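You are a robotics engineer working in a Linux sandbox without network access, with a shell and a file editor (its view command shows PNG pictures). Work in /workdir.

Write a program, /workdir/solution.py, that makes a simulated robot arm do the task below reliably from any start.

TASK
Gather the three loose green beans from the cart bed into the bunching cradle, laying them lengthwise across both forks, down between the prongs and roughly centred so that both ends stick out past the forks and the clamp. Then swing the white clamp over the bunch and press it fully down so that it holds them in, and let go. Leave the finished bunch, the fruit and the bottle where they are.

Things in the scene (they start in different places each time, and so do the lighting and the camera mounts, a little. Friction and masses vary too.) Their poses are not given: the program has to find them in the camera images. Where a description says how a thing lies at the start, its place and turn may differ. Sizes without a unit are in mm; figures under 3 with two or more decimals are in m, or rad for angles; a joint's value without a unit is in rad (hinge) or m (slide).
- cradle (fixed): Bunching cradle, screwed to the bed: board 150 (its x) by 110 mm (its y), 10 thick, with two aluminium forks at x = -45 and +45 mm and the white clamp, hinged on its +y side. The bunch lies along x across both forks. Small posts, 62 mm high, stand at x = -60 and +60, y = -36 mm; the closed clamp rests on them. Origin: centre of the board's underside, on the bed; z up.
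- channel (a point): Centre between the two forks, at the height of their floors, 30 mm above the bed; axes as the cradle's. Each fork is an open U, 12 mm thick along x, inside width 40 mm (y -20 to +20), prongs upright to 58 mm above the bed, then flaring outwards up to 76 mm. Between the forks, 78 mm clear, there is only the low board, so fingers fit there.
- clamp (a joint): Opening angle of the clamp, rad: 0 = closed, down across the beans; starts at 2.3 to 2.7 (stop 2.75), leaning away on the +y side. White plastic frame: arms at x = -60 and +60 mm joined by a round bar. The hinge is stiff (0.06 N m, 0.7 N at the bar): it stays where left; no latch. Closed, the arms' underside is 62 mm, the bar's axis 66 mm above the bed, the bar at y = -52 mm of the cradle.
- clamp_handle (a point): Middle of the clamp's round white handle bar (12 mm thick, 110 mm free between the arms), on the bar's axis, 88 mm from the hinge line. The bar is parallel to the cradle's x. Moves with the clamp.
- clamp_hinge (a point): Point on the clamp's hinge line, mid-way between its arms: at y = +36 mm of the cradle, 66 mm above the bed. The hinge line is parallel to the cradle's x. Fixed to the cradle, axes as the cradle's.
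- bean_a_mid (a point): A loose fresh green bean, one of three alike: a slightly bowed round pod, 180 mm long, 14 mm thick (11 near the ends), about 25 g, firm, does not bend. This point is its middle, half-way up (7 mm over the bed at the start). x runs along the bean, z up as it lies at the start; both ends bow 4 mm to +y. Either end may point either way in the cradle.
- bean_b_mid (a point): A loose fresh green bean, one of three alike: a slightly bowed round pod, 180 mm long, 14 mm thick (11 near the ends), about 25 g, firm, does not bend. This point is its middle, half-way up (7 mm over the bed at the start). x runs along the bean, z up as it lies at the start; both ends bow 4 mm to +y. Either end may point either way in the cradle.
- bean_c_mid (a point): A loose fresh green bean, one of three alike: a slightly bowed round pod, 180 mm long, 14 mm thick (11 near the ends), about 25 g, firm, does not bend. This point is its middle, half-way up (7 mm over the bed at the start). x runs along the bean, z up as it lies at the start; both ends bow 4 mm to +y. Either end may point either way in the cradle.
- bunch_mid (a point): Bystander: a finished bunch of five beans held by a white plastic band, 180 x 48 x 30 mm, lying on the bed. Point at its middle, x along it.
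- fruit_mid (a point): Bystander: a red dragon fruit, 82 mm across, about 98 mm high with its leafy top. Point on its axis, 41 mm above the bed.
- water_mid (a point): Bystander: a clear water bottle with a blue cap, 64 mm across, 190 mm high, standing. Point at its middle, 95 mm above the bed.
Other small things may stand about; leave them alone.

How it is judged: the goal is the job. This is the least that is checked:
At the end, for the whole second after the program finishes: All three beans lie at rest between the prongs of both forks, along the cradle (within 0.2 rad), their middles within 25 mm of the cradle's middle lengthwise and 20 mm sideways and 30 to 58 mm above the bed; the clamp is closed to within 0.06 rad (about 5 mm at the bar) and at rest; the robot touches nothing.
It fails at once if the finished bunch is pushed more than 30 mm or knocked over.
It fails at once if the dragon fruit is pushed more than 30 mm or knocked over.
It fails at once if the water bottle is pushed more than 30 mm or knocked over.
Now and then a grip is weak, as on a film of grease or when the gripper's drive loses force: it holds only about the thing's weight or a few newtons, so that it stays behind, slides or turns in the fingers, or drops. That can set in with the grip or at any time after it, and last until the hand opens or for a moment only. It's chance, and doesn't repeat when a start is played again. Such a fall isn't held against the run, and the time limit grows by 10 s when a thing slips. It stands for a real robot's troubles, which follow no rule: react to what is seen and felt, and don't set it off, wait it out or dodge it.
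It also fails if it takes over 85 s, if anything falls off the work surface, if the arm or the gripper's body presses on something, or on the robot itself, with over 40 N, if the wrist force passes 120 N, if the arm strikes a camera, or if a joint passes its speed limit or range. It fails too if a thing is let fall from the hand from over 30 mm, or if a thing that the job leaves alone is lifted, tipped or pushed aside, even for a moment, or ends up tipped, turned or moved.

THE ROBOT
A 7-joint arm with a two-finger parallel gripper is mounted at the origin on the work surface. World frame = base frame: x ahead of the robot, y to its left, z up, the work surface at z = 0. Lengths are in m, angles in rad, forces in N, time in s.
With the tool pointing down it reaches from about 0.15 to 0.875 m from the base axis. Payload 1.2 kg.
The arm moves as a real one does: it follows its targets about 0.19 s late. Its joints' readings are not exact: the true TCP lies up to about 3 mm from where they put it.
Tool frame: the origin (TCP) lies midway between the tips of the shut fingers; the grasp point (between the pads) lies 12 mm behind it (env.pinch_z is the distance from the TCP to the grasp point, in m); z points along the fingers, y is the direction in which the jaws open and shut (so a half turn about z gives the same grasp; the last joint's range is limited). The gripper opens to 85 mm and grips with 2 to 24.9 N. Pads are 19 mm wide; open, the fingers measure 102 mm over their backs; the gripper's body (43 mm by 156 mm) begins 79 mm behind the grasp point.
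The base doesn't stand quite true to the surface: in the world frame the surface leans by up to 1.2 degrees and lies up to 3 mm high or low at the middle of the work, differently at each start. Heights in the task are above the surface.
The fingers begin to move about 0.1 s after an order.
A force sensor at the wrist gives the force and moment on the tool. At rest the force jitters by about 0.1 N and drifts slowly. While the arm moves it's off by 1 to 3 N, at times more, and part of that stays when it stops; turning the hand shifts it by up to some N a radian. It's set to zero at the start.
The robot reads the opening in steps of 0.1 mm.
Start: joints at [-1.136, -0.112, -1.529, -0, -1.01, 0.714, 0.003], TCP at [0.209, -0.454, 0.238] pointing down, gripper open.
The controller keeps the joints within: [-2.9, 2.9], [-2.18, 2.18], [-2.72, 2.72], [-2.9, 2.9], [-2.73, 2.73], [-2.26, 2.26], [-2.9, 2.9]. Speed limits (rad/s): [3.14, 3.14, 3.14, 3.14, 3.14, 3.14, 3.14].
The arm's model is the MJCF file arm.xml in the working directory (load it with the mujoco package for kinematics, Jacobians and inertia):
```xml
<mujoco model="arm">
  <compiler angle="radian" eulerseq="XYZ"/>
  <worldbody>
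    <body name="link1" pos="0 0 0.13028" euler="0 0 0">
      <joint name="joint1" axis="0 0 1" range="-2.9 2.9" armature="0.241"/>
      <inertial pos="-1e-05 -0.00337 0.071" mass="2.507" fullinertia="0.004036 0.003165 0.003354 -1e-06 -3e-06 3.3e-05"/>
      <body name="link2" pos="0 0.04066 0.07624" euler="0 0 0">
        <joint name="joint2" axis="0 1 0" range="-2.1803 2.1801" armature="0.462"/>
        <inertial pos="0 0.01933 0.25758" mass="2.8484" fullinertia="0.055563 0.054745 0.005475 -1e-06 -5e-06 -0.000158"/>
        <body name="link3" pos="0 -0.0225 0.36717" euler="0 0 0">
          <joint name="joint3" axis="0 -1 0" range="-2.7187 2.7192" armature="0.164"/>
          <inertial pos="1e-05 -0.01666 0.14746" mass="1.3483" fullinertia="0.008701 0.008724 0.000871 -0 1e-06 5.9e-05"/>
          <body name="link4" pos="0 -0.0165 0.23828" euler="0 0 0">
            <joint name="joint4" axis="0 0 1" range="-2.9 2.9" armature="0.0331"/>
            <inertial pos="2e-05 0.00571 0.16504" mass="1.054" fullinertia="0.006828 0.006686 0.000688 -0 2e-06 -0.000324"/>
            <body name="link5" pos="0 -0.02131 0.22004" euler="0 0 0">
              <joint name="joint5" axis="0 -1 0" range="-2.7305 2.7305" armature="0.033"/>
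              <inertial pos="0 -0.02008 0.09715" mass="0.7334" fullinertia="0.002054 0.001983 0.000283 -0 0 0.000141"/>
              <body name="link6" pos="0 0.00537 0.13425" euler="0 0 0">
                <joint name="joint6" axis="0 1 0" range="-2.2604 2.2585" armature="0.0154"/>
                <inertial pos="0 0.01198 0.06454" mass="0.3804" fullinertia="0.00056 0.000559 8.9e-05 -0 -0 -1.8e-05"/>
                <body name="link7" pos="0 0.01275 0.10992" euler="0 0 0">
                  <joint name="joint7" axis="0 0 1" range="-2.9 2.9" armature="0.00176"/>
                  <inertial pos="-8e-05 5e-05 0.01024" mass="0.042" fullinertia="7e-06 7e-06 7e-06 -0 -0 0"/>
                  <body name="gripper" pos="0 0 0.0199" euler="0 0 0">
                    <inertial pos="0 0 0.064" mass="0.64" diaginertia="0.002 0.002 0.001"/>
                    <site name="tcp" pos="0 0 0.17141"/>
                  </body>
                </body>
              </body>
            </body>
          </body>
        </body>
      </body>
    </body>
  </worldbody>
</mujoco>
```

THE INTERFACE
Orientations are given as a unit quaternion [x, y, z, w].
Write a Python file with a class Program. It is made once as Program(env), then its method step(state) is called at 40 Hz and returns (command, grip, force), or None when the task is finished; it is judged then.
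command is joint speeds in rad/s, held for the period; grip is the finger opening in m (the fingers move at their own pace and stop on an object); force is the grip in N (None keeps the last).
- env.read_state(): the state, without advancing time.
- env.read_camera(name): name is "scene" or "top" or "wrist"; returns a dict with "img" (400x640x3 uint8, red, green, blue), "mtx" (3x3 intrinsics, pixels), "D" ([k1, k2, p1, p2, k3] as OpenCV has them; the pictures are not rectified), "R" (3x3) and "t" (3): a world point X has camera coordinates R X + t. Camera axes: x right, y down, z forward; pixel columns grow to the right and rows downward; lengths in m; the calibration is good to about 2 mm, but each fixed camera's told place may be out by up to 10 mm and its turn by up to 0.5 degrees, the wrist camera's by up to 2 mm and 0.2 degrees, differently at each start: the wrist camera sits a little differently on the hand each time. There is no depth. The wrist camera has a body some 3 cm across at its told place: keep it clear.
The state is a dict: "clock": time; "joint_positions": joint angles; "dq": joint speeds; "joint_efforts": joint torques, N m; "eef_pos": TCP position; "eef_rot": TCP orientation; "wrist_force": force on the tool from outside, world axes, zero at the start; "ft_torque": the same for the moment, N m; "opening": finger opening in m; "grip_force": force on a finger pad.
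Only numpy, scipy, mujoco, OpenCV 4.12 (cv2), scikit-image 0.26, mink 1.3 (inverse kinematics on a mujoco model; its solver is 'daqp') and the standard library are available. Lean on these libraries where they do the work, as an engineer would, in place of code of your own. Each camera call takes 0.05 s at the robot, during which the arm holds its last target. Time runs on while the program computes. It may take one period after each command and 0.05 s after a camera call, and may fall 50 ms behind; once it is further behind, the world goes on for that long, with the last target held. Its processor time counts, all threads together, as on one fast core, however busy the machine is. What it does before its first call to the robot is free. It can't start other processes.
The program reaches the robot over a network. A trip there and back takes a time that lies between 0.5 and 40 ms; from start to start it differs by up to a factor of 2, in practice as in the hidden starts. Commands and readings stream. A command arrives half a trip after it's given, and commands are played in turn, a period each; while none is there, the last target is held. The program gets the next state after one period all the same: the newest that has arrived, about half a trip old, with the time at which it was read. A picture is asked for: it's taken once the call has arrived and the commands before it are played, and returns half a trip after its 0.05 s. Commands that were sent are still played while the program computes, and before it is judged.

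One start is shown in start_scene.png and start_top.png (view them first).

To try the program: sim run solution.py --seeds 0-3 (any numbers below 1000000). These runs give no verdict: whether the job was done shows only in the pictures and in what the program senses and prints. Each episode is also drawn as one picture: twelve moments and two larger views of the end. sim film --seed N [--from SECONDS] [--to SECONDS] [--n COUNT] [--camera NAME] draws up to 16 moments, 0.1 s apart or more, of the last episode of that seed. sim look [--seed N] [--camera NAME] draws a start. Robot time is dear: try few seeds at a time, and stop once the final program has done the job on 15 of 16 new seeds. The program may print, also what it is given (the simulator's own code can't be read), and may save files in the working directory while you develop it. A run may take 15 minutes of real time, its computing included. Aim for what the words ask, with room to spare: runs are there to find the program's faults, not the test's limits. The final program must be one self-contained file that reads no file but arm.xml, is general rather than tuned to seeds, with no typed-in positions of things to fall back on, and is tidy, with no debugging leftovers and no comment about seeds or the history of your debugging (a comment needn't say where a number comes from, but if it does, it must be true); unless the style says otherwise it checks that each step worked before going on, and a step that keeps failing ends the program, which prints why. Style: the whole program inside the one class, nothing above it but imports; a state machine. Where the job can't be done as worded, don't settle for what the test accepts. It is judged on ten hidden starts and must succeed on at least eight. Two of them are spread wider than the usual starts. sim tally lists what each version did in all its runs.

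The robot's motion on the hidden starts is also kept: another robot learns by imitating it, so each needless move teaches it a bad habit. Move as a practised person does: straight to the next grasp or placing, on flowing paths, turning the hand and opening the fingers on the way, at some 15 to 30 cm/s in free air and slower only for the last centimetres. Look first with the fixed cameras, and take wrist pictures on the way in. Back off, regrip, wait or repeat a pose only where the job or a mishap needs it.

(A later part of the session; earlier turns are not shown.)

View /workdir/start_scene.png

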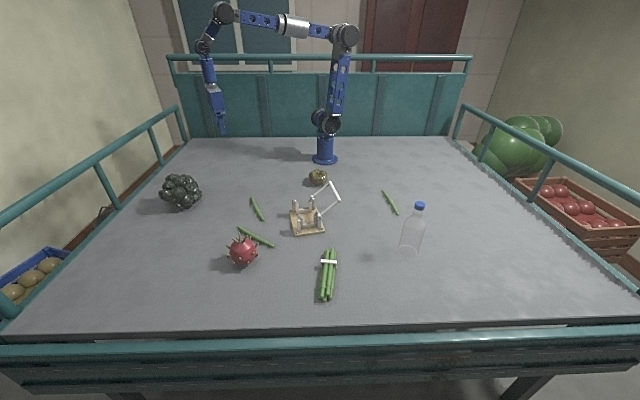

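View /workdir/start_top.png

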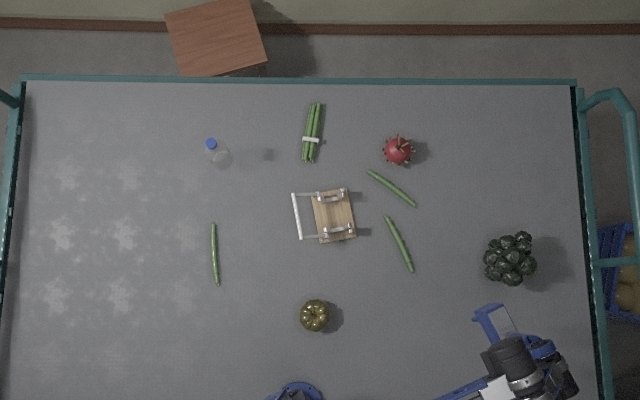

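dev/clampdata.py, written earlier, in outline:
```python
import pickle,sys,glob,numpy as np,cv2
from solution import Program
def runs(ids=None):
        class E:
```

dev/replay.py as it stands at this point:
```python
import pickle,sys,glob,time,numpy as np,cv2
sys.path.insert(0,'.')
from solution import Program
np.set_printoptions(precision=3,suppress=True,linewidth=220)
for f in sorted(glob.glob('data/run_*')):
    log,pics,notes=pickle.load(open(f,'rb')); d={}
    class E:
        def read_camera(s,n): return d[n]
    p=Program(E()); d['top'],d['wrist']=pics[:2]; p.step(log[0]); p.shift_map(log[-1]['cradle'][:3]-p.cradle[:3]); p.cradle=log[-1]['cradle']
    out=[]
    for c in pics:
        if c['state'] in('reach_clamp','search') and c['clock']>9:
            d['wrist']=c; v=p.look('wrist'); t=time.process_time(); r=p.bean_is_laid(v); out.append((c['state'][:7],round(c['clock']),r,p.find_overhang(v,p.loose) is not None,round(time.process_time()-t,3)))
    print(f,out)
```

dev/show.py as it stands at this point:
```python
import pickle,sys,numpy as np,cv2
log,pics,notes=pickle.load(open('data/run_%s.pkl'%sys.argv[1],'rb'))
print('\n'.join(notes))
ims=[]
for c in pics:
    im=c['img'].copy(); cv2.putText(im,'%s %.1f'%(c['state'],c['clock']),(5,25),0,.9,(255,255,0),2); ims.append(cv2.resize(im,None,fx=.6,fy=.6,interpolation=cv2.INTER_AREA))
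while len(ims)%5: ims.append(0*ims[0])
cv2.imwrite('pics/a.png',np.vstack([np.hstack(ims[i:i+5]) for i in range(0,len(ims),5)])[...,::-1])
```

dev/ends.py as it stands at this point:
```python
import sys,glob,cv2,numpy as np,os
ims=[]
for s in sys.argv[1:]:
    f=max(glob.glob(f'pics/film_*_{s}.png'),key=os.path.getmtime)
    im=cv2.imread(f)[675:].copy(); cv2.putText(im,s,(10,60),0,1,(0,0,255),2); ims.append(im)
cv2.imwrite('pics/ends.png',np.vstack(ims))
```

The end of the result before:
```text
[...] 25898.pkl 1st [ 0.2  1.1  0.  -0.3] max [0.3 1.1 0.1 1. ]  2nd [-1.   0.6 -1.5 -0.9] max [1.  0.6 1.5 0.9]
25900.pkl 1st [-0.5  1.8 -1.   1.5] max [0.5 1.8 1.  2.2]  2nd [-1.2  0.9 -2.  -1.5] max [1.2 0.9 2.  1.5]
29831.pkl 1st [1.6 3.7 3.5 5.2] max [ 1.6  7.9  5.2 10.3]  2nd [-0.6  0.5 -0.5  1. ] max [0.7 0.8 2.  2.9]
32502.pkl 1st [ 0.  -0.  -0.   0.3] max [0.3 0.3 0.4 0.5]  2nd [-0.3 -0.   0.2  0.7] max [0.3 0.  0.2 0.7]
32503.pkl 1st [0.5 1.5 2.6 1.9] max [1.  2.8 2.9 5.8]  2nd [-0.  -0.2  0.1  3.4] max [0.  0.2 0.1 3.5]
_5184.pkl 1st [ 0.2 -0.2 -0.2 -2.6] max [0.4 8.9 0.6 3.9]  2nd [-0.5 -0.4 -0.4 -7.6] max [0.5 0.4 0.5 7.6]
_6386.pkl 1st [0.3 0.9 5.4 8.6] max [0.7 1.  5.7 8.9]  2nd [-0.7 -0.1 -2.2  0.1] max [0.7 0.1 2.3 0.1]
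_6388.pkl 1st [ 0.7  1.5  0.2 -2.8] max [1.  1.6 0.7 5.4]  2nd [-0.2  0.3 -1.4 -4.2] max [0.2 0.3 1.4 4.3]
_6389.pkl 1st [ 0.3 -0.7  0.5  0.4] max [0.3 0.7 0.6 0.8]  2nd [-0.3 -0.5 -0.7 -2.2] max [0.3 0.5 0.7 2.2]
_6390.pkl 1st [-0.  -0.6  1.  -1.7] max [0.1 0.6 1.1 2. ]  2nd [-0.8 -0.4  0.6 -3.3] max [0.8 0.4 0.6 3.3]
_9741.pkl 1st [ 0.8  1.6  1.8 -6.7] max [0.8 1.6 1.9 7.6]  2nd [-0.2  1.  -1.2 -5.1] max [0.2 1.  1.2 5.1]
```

```bash
cd /workdir && grep -n "_edges" dev/mock.py; sed -i 's/s\.board_edges *= *\[[^]]*\]/s.cradle_seen=True/; s/s\.board_edges\.append([^)]*)/s.cradle_seen=True/; s/s\.bean_edges\.append([^)]*)/pass/' dev/mock.py; grep -n "_edges\|cradle_seen" dev/mock.py; OMP_NUM_THREADS=1 timeout 1500 python dev/mock.py 60 | tail -4
cat > dev/b5.py <<'E'
import sys; sys.path.insert(0,'dev')
from clampdata import *
rng=np.random.default_rng(1)
for f,p,views,tc,notes,log in runs(['29831']):
    v=[v for v in views if abs(v.c['clock']-6.22)<.05][0]; p.cradle=np.array([.578,-.094,-.003,.259]); p.loose=[]; r=[]
    for k in range(40):
        p.bean=np.array([.493,-.241,.002,-.598,0,0])+np.r_[rng.uniform(-1,1,4)*(.011,.011,.005,.05),0,0]; r.append(p.bean_is_laid(v))
    print(np.mean(r))
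E
OMP_NUM_THREADS=1 python dev/b5.py; OMP_NUM_THREADS=1 python dev/replay.py | cut -c1-230 | tail -22; awk 'length>120' solution.py
```

```bash
cd /workdir && sim run dev/dbg.py --seeds 405 | tee /tmp/o.txt; P=$(grep -o 'run_[0-9]*' /tmp/o.txt | cut -c5-); python dev/show.py $P | cut -c1-150
```

```text
23:        cr,bot,fr,bu,beans,ang=s.L; s.cradle,s.bunch,s.loose,s.clamp=cr,bu,list(beans),ang; s.board_edges=[1]
23:        cr,bot,fr,bu,beans,ang=s.L; s.cradle,s.bunch,s.loose,s.clamp=cr,bu,list(beans),ang; s.cradle_seen=True
mean t 21.048749999999874 regrasp 0.025 0.05 cpu [0.02910141 0.04786582 0.13231351]
0.975
data/run_13838.pkl [('search', 19, True, False, 0.007), ('search', 26, False, False, 0.005), ('search', 29, False, False, 0.005)]
data/run_13839.pkl [('search', 16, True, False, 0.008), ('search', 23, False, False, 0.005), ('search', 25, False, False, 0.005), ('reach_c', 29, True, False, 0.007), ('reach_c', 30, True, False, 0.007)]
data/run_18781.pkl [('reach_c', 19, True, False, 0.008)]
data/run_18784.pkl [('reach_c', 19, True, False, 0.007), ('reach_c', 22, True, False, 0.007)]
data/run_20172.pkl [('search', 19, True, False, 0.007), ('search', 25, False, True, 0.006), ('reach_c', 26, False, True, 0.006)]
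data/run_20173.pkl [('search', 16, True, False, 0.008), ('search', 23, False, False, 0.005), ('search', 33, False, False, 0.007), ('reach_c', 38, True, False, 0.01), ('reach_c', 38, True, False, 0.009)]
data/run_22288.pkl [('reach_c', 19, True, False, 0.008)]
data/run_25898.pkl [('reach_c', 20, True, False, 0.007), ('reach_c', 20, False, True, 0.006), ('reach_c', 24, False, True, 0.006)]
data/run_25900.pkl [('search', 13, False, True, 0.009), ('reach_c', 32, True, False, 0.007), ('reach_c', 32, True, False, 0.008), ('reach_c', 35, True, False, 0.007)]
data/run_29831.pkl [('reach_c', 17, True, False, 0.008)]
data/run_32499.pkl [('search', 19, False, True, 0.007), ('search', 25, False, True, 0.007), ('search', 31, False, True, 0.007), ('search', 37, False, True, 0.007), ('search', 44, False, True, 0.006), ('search', 49, False, True, 0.
data/run_32502.pkl [('search', 19, True, False, 0.009), ('reach_c', 31, True, False, 0.008)]
data/run_32503.pkl [('search', 18, True, False, 0.008), ('reach_c', 19, True, False, 0.008)]
data/run_5184.pkl [('reach_c', 19, True, False, 0.008), ('reach_c', 19, True, False, 0.007)]
data/run_6386.pkl [('reach_c', 20, True, False, 0.008), ('reach_c', 20, True, False, 0.007)]
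data/run_6388.pkl [('reach_c', 27, True, False, 0.008), ('reach_c', 28, True, False, 0.009)]
data/run_6389.pkl [('reach_c', 20, True, False, 0.008), ('reach_c', 21, True, False, 0.008)]
data/run_6390.pkl [('reach_c', 23, True, False, 0.008), ('reach_c', 23, True, False, 0.008)]
data/run_6857.pkl [('search', 19, False, True, 0.007), ('reach_c', 31, True, False, 0.008)]
data/run_6858.pkl [('search', 19, False, True, 0.007), ('search', 25, True, False, 0.008), ('reach_c', 31, True, False, 0.008)]
data/run_9741.pkl [('search', 14, True, False, 0.009), ('reach_c', 32, True, False, 0.008)]
```

```text
seed 405: ran (23.72 s, 0.06 s of it while the program computed)
  peaks (forces smoothed over 0.04 s; joint_speed as a share of its limit): {'wrist_N': 11.04, 'joint_speed': 0.5}
  printed:
    Bunch clamped after 22.3 s.
    /workdir/data/run_31990.pkl
seed 405 drawn, picture: /workdir/pics/film_61_405.png
1 run
0.00 -> reach_bean err [ 0.1  3.3 -5.2] F [0. 0. 0.] op 84.6
0.00   grasp [0. 0. 0.]
1.82   bean True [ 0.5071 -0.3324  0.0054  0.0446  0.     -0.004 ] z 0.102
2.28   bean True [ 0.5056 -0.3324  0.0028  0.0357  0.     -0.004 ] z 0.049
2.79 -> grip_bean err [-0.  -0.1  2.9] F [ 0.7 -1.2  0.2] op 26.0
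3.07 -> carry err [-0.3 -1.   0.1] F [ 0.2 -0.9  3.2] op 13.6
3.07   stance [0.     0.2657 0.    ]
4.34   cradle True [ 0.5801 -0.0906  0.0014  0.2635] at [-0.0355 -0.0497  0.1056]
4.34   held True [ 0.0003  0.      0.0044  0.      0.0011 -0.004 ] [ 0.0002  0.0002  0.0036 -0.0011  0.0031 -0.0037]
4.88   cradle True [ 0.5779 -0.094  -0.0027  0.2604] at [0.0038 0.0116 0.0997]
4.88   held True [ 0.0002  0.0002  0.0036 -0.0011  0.0031 -0.0037] [ 0.0003  0.0003  0.0024 -0.0015  0.0055 -0.0037]
5.50 -> release err [-0.5 -1.9  2. ] F [ 1.  -1.1  0.1] op 13.6
5.67 -> reach_bean err [-0.6 -1.1 -0.3] F [ 0.4 -1.5 -0.1] op 16.0
5.67   grasp [ 0.    -0.589  0.   ]
6.28   laid True 0.0112 [ 0.4959 -0.2412  0.0043 -0.589   0.      0.    ] [array([ 0.4799,  0.2428,  0.0043, -0.9817,  0.    ,  0.    ])]
6.83   bean True [ 0.4925 -0.2433  0.0043 -0.6141 -0.      0.0034] z 0.094
7.28   bean True [ 0.4931 -0.2406  0.002  -0.5977  0.      0.0038] z 0.047
7.79 -> grip_bean err [-0.4 -0.2  2.9] F [-0.2 -1.5 -0.1] op 26.0
8.07 -> carry err [2.1 3.2 0.4] F [1.2 0.7 5.8] op 13.6
8.07   stance [0.     0.2604 0.    ]
9.02   held True [0.0001 0.     0.0041 0.     0.0022 0.0038] [0.0006 0.0001 0.0032 0.0041 0.0026 0.0039]
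9.97 -> release err [-0.1 -0.3  3. ] F [ 0.6 -1.6 -1. ] op 13.6
10.15 -> reach_bean err [-0.1 -0.2  0.2] F [ 0.5 -1.2 -0.1] op 16.2
10.15   grasp [ 0.     -0.9817  0.    ]
10.75   laid True 0.0112 [ 0.4799  0.2428  0.0043 -0.9817  0.      0.    ] []
12.18   bean True [ 0.4798  0.2537  0.0017 -0.9609  0.     -0.0037] z 0.142
12.78   bean True [ 0.48    0.2512  0.0025 -0.955   0.     -0.0039] z 0.053
13.31 -> grip_bean err [ 0.4 -0.2  2.4] F [ 0.1 -0.4 -0.6] op 26.0
13.58 -> carry err [ 3.   1.3 -0.2] F [1.8 0.3 1.9] op 13.6
13.58   stance [0.     0.2604 0.    ]
15.46   held True [-0.0007  0.      0.0047  0.      0.0013 -0.0039] [ 0.0005  0.0002  0.0039 -0.0063  0.0018 -0.0038]
16.44 -> release err [-0.3  0.2  2.3] F [ 0.2 -0.5 -0.7] op 13.6
16.62 -> reach_clamp err [-0.4  0.1 -0.2] F [ 0.3 -1.1 -0.7] op 16.0
16.62   bar [0.     0.2604 0.    ]
17.54   laid True 0.0112 None []
17.54   clamp 2.59 2.55
18.18 -> grip_clamp err [-0.  -0.5  2.7] F [ 0.2 -1.3  0.5] op 40.0
18.57 -> swing err [-0.3 -3.1 -1.1] F [ 0.9 -1.6 -2.3] op 11.8
21.05 -> let_go err [ 1.6 -3.9  5.4] F [-2.7 -6.2  6.7] op 11.8
22.32   clamp 0.00 0.00
22.32 -> done err [ 0.8  2.9 -0.9] F [ 0.8 -1.4 -0.1] op 20.0
```

```bash
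cd /workdir && md5sum solution.py && sim run solution.py --seeds 500-503 | grep -v drawn; python dev/ends.py 500 501 502 503
```

View /workdir/pics/ends.png

```text
4957dd2a2496278cdf9655c5e2e7aaf8  solution.py
seed 500: ran (26.14 s, 0.06 s of it while the program computed)
  peaks (forces smoothed over 0.04 s; joint_speed as a share of its limit): {'wrist_N': 12.26, 'joint_speed': 0.45}
  printed:
    Bunch clamped after 24.8 s.
seed 501: ran (24.11 s, 0.05 s of it while the program computed)
  peaks (forces smoothed over 0.04 s; joint_speed as a share of its limit): {'wrist_N': 10.24, 'joint_speed': 0.38}
  printed:
    Bunch clamped after 22.7 s.
seed 502: ran (24.42 s, 0.07 s of it while the program computed)
  peaks (forces smoothed over 0.04 s; joint_speed as a share of its limit): {'wrist_N': 10.85, 'joint_speed': 0.58}
  printed:
    Bunch clamped after 23.0 s.
seed 503: ran (24.48 s, 0.06 s of it while the program computed)
  peaks (forces smoothed over 0.04 s; joint_speed as a share of its limit): {'wrist_N': 11.22, 'joint_speed': 0.24}
  printed:
    Bunch clamped after 23.1 s.
4 run
```

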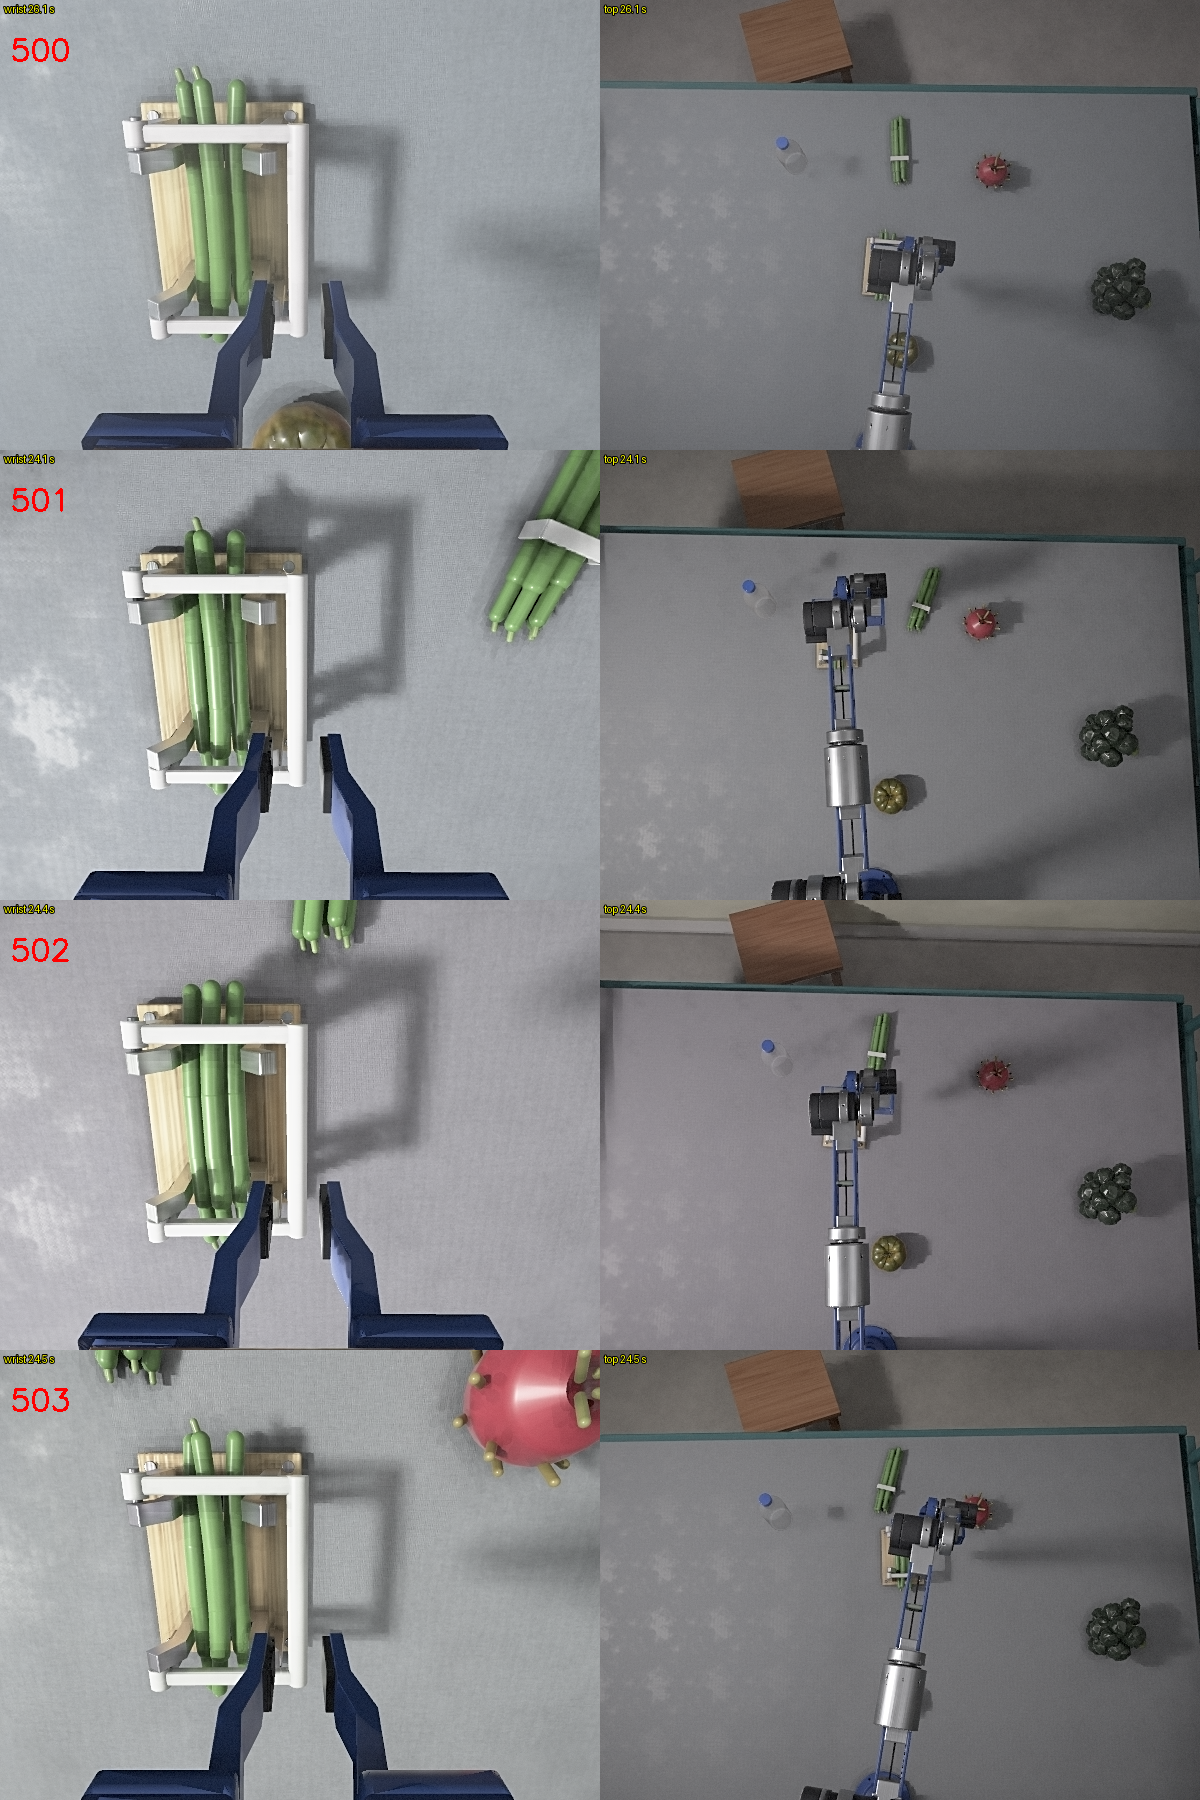

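```bash
cd /workdir && sim run solution.py --seeds 504-507 | grep -v drawn; python dev/ends.py 504 505 506 507
```

View /workdir/pics/ends.png

```text
seed 504: ran (26.69 s, 0.06 s of it while the program computed)
  peaks (forces smoothed over 0.04 s; joint_speed as a share of its limit): {'wrist_N': 10.79, 'joint_speed': 0.45}
  printed:
    Bunch clamped after 25.3 s.
seed 505: ran (24.31 s, 0.06 s of it while the program computed)
  peaks (forces smoothed over 0.04 s; joint_speed as a share of its limit): {'wrist_N': 10.64, 'joint_speed': 0.29}
  printed:
    Bunch clamped after 22.9 s.
seed 506: ran (23.87 s, 0.06 s of it while the program computed)
  peaks (forces smoothed over 0.04 s; joint_speed as a share of its limit): {'wrist_N': 11.31, 'joint_speed': 0.29}
  printed:
    Bunch clamped after 22.5 s.
seed 507: ran (24.62 s, 0.05 s of it while the program computed)
  peaks (forces smoothed over 0.04 s; joint_speed as a share of its limit): {'wrist_N': 10.7, 'joint_speed': 0.57}
  printed:
    Bunch clamped after 23.2 s.
4 run
```

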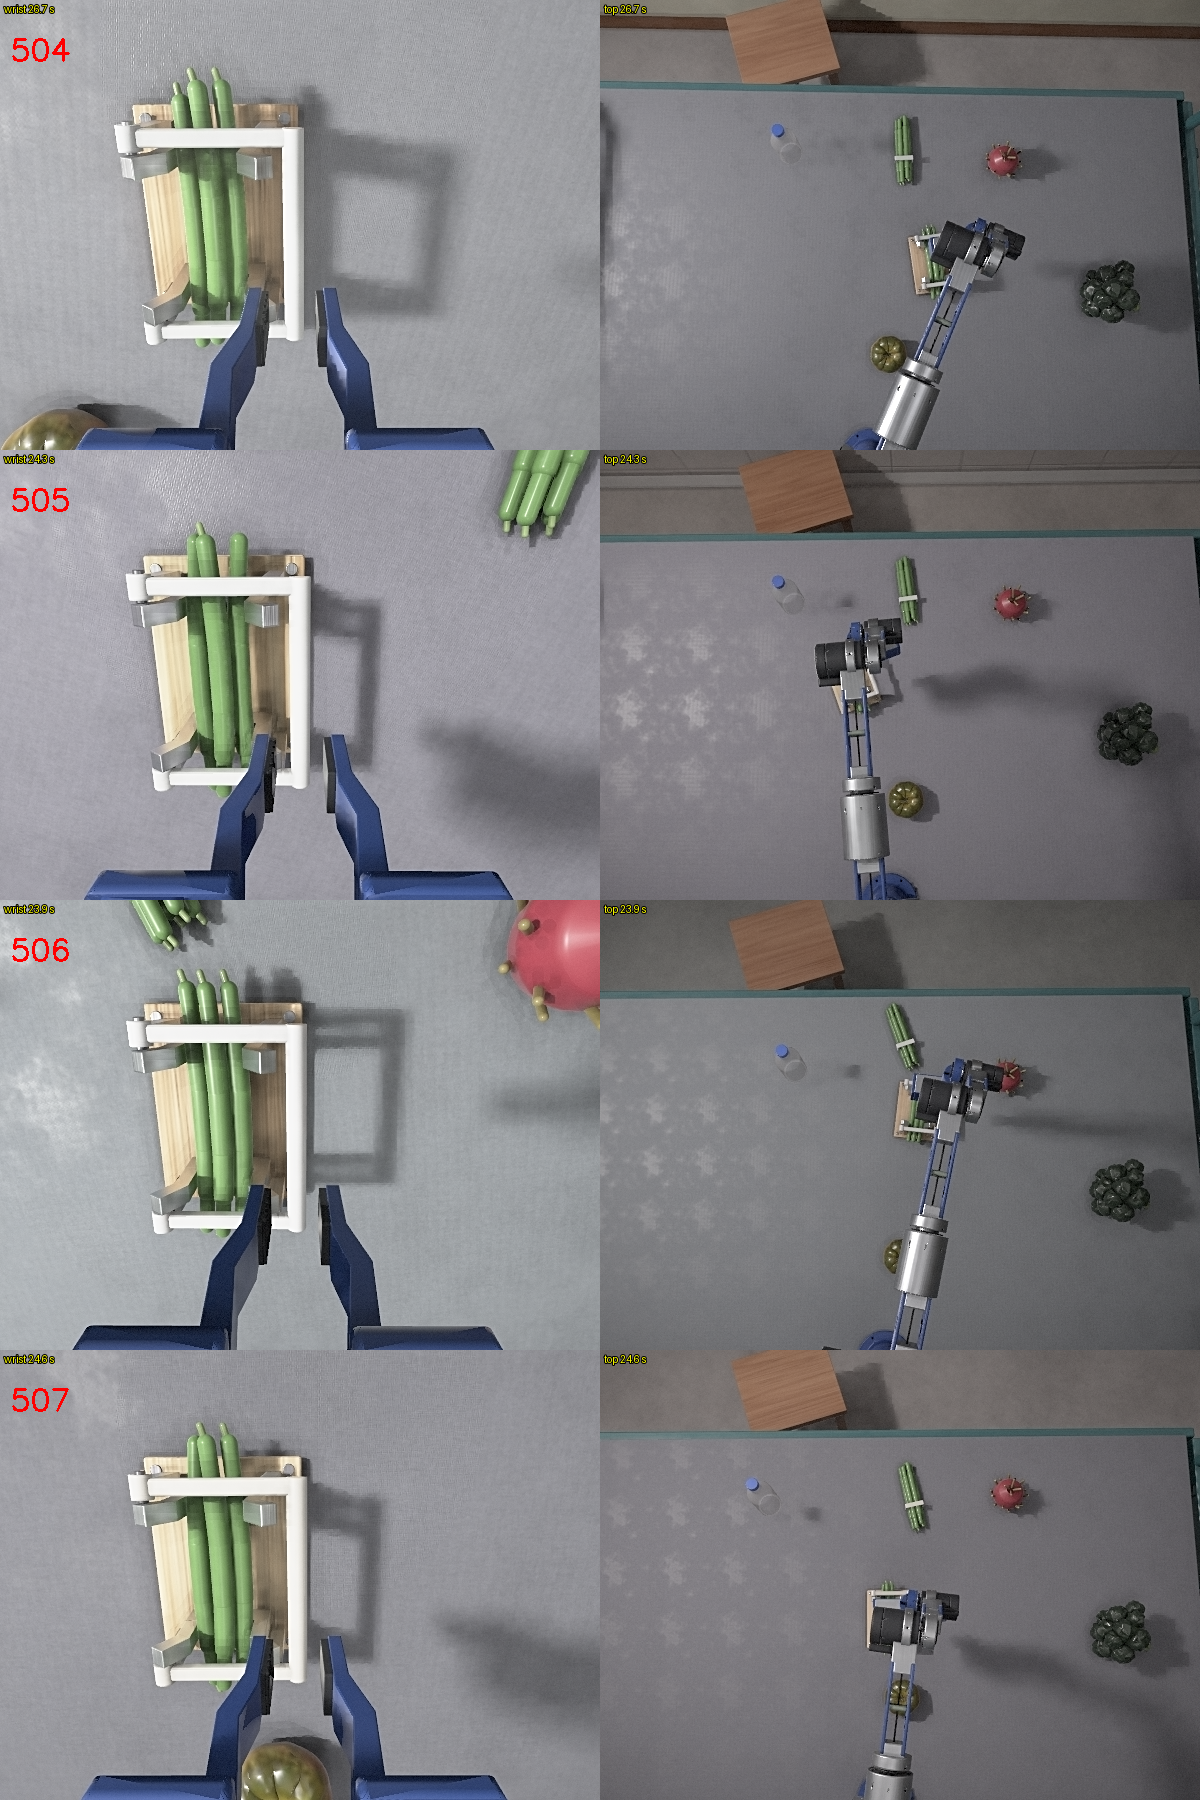

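```bash
cd /workdir && sim run solution.py --seeds 508-511 | grep -v drawn; python dev/ends.py 508 509 510 511
```

View /workdir/pics/ends.png

```text
seed 508: ran (24.45 s, 0.07 s of it while the program computed)
  peaks (forces smoothed over 0.04 s; joint_speed as a share of its limit): {'wrist_N': 12.35, 'joint_speed': 0.23}
  printed:
    Bunch clamped after 23.1 s.
seed 509: ran (28.55 s, 0.07 s of it while the program computed)
  peaks (forces smoothed over 0.04 s; joint_speed as a share of its limit): {'wrist_N': 9.75, 'joint_speed': 0.42}
  printed:
    15.6 s, carry: the bean slipped out
    Bunch clamped after 27.2 s.
seed 510: ran (23.42 s, 0.07 s of it while the program computed)
  peaks (forces smoothed over 0.04 s; joint_speed as a share of its limit): {'wrist_N': 10.52, 'joint_speed': 0.24}
  printed:
    Bunch clamped after 22.0 s.
seed 511: ran (27.34 s, 0.07 s of it while the program computed)
  peaks (forces smoothed over 0.04 s; joint_speed as a share of its limit): {'wrist_N': 12.35, 'joint_speed': 0.59}
  printed:
    22.8 s, let_go: the clamp is not fully down
    Bunch clamped after 25.9 s.
4 run
```

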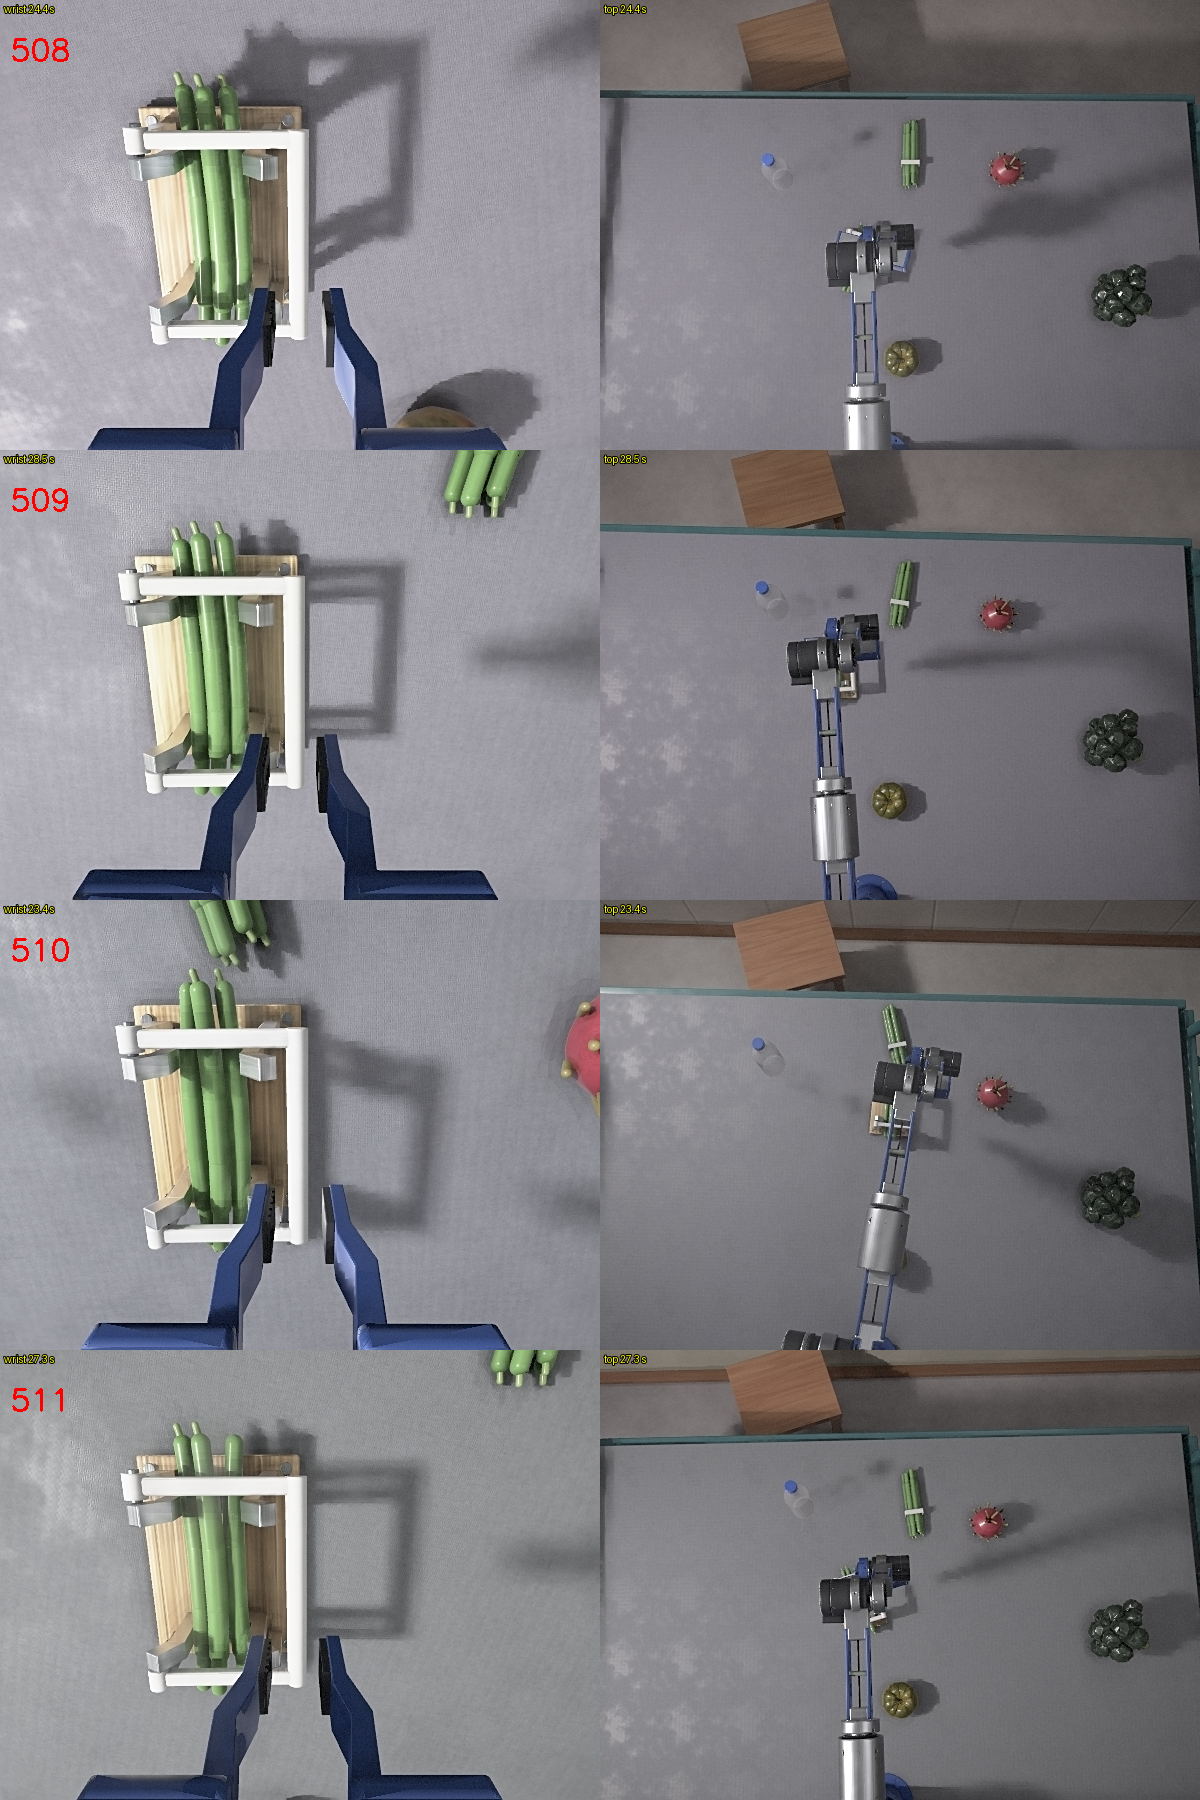

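```bash
cd /workdir && sim film --seed 511 --from 20.2 --to 26 --n 16 --camera wrist; sim film --seed 509 --from 14.8 --to 16 --n 8 --camera wrist
```

```text
picture: /workdir/pics/part_7_511.png
picture: /workdir/pics/part_8_509.png
```

View /workdir/pics/part_7_511.png

View /workdir/pics/part_8_509.png

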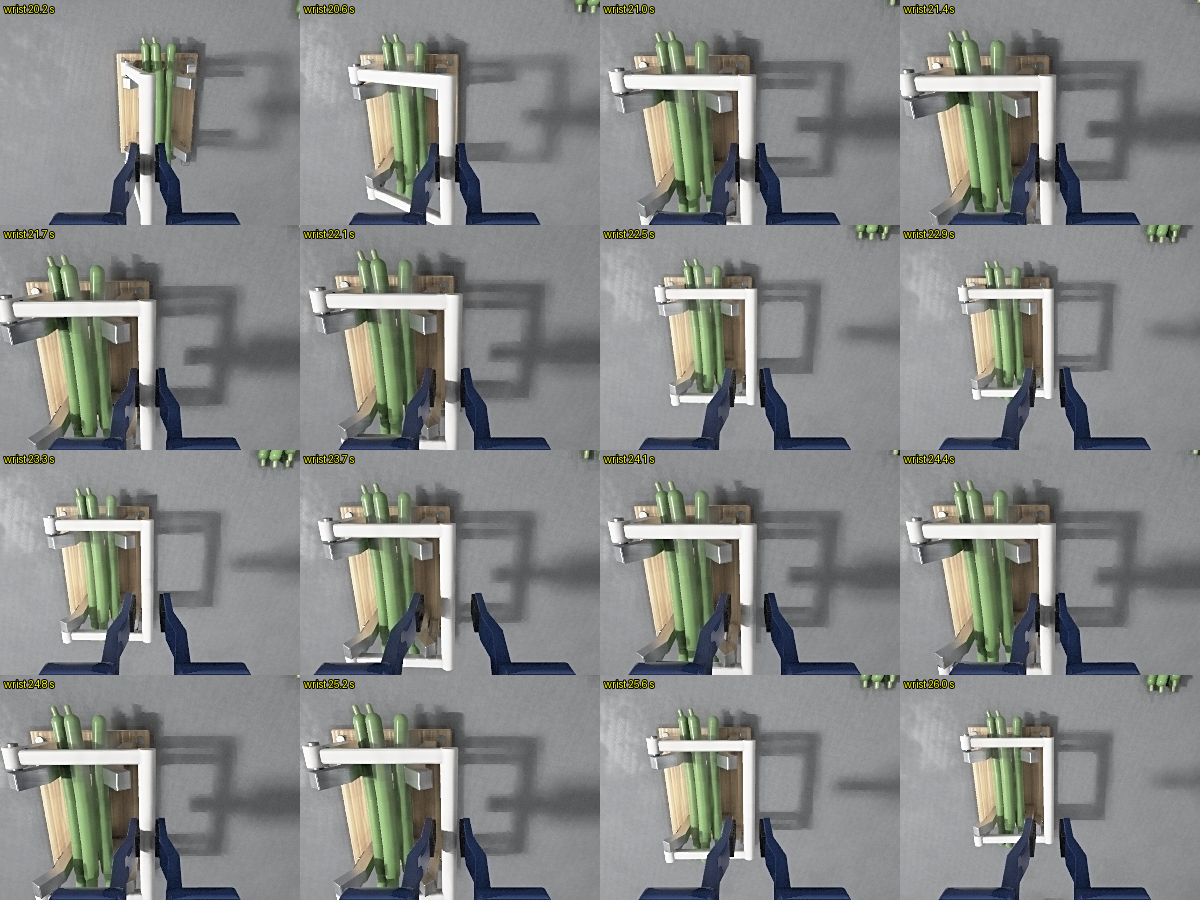

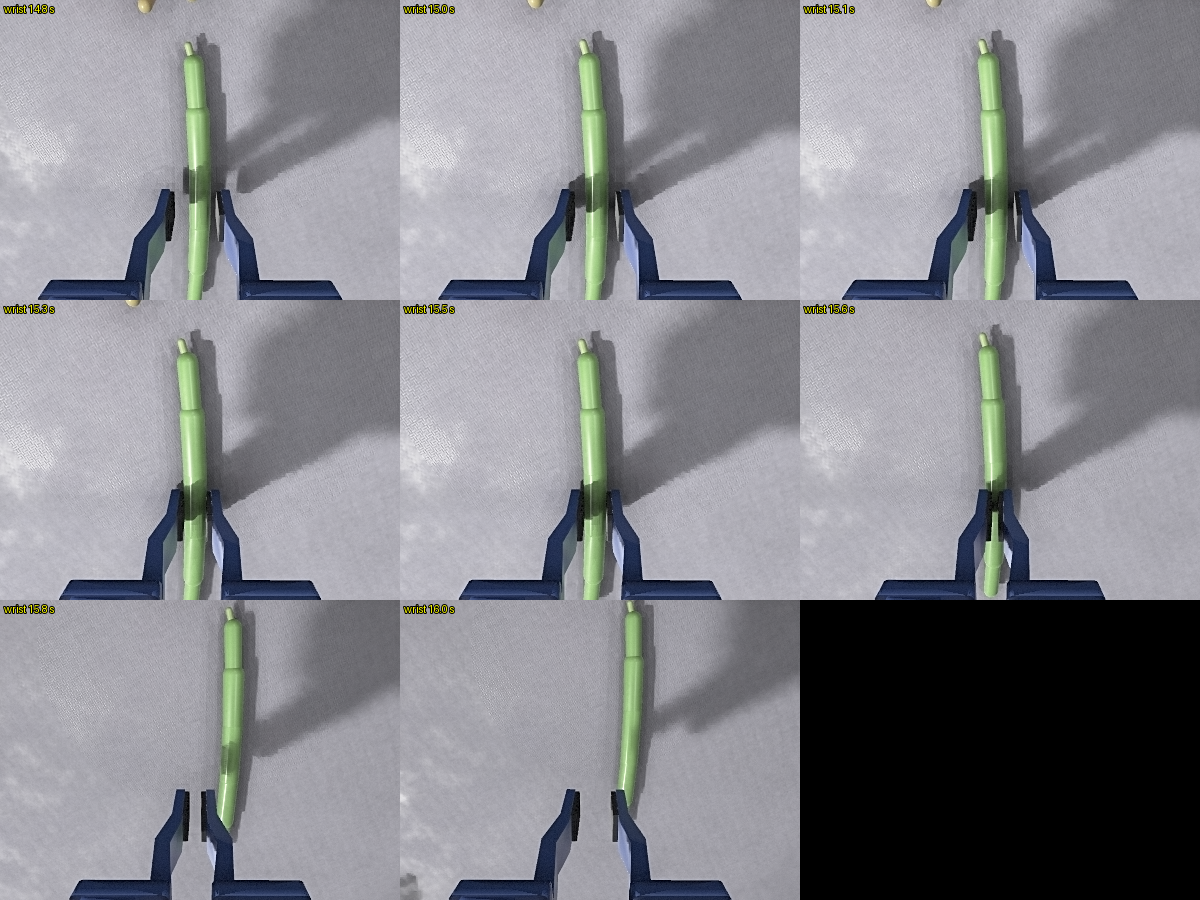

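```bash
cd /workdir && sim run solution.py --seeds 512-515 | grep -v drawn; python dev/ends.py 512 513 514 515; sim tally; md5sum solution.py
```

View /workdir/pics/ends.png

```text
seed 512: ran (25.37 s, 0.06 s of it while the program computed)
  peaks (forces smoothed over 0.04 s; joint_speed as a share of its limit): {'wrist_N': 13.04, 'joint_speed': 0.36}
  printed:
    Bunch clamped after 24.0 s.
seed 513: ran (25.48 s, 0.06 s of it while the program computed)
  peaks (forces smoothed over 0.04 s; joint_speed as a share of its limit): {'wrist_N': 12.43, 'joint_speed': 0.46}
  printed:
    Bunch clamped after 24.1 s.
seed 514: ran (25.61 s, 0.06 s of it while the program computed)
  peaks (forces smoothed over 0.04 s; joint_speed as a share of its limit): {'wrist_N': 11.32, 'joint_speed': 0.24}
  printed:
    Bunch clamped after 24.2 s.
seed 515: ran (26.04 s, 0.06 s of it while the program computed)
  peaks (forces smoothed over 0.04 s; joint_speed as a share of its limit): {'wrist_N': 12.37, 'joint_speed': 0.22}
  printed:
    Bunch clamped after 24.6 s.
4 run
versions 1-2: 13 runs
version 3, dev/probe.py: 1 runs, on seeds 3; peak wrist force 9 N, highest fall 0 mm, largest shift of a thing to be left alone 0 mm
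version 4, dev/dbg.py: 5 runs, on seeds 3,7,11,112,115; peak wrist force 9 N, highest fall 4 mm, largest shift of a thing to be left alone 0 mm
version 5, dev/f1.py: 4 runs, on seeds 8-9; peak wrist force 31 N, highest fall 63 mm, largest shift of a thing to be left alone 0 mm
version 6, dev/f2.py: 2 runs, on seeds 8-9; peak wrist force 32 N, highest fall 14 mm, largest shift of a thing to be left alone 0 mm
version 7, dev/f3.py: 5 runs, on seeds 2,5,8; peak wrist force 11 N, highest fall 62 mm, largest shift of a thing to be left alone 0 mm
version 8, solution.py: 4 runs, on seeds 200-203; peak wrist force 18 N, highest fall 4 mm, largest shift of a thing to be left alone 0 mm
version 9, dev/dbg.py: 4 runs, on seeds 201,203,310; peak wrist force 18 N, highest fall 3 mm, largest shift of a thing to be left alone 0 mm
version 10, solution.py: 12 runs, on seeds 300-311; peak wrist force 12 N, highest fall 5 mm, largest shift of a thing to be left alone 0 mm
version 11, solution.py: 9 runs, on seeds 310,400-407; peak wrist force 17 N, highest fall 4 mm, largest shift of a thing to be left alone 0 mm
version 12, dev/dbg.py: 1 runs, on seeds 405; peak wrist force 17 N, highest fall 6 mm, largest shift of a thing to be left alone 0 mm
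version 13, dev/dbg.py: 1 runs, on seeds 405; peak wrist force 11 N, highest fall 3 mm, largest shift of a thing to be left alone 0 mm
version 14, solution.py as it stands: 16 runs, on seeds 500-515; peak wrist force 13 N, highest fall 4 mm, largest shift of a thing to be left alone 0 mm
4957dd2a2496278cdf9655c5e2e7aaf8  solution.py
```

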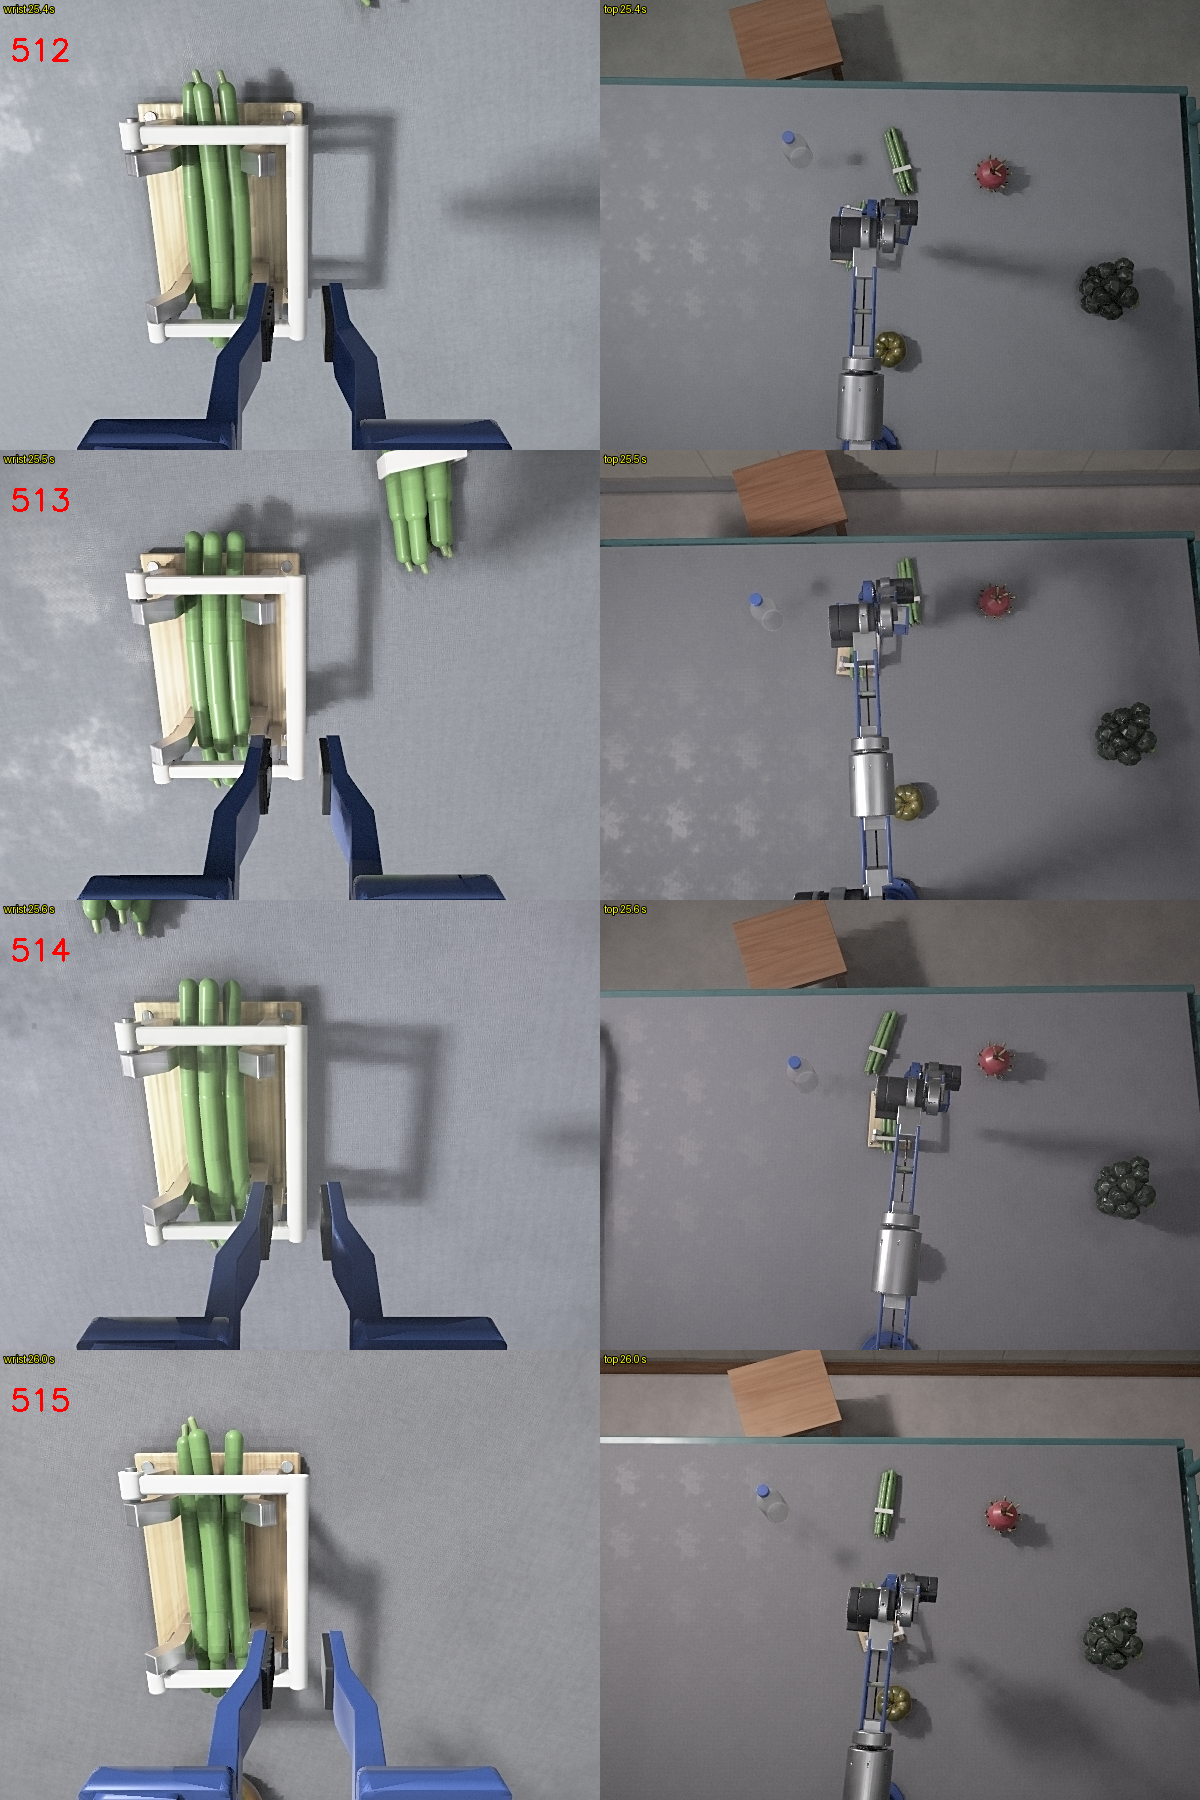

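```bash
cd /workdir && python - <<'E'
import ast,re
s=open('solution.py').read(); t=ast.parse(s)
print([type(n).__name__ for n in t.body])
names=[n.name for n in t.body[-1].body if isinstance(n,ast.FunctionDef)]+[x.id for n in t.body[-1].body if isinstance(n,ast.Assign) for x in n.targets]
print('unused',[n for n in names if len(re.findall(r'\b'+n+r'\b',s))<2])
E
grep -n -i "seed\|dbg\|debug\|open(\|print(\|todo" solution.py; awk 'length>120' solution.py; md5sum solution.py
```

```text
['ImportFrom', 'ImportFrom', 'ImportFrom', 'Import', 'Import', 'Import', 'Import', 'ImportFrom', 'ImportFrom', 'ClassDef']
unused ['__init__']
130:        print(f"Stopped in {self.state}: {reason}.")
139:        print(f"{self.sensed['clock']:.1f} s, {self.state}: {reason}")
309:        print(f"Bunch clamped after {self.sensed['clock']:.1f} s.")
882:                                       polish=False, vectorized=True, updating="deferred", seed=0)
4957dd2a2496278cdf9655c5e2e7aaf8  solution.py
```

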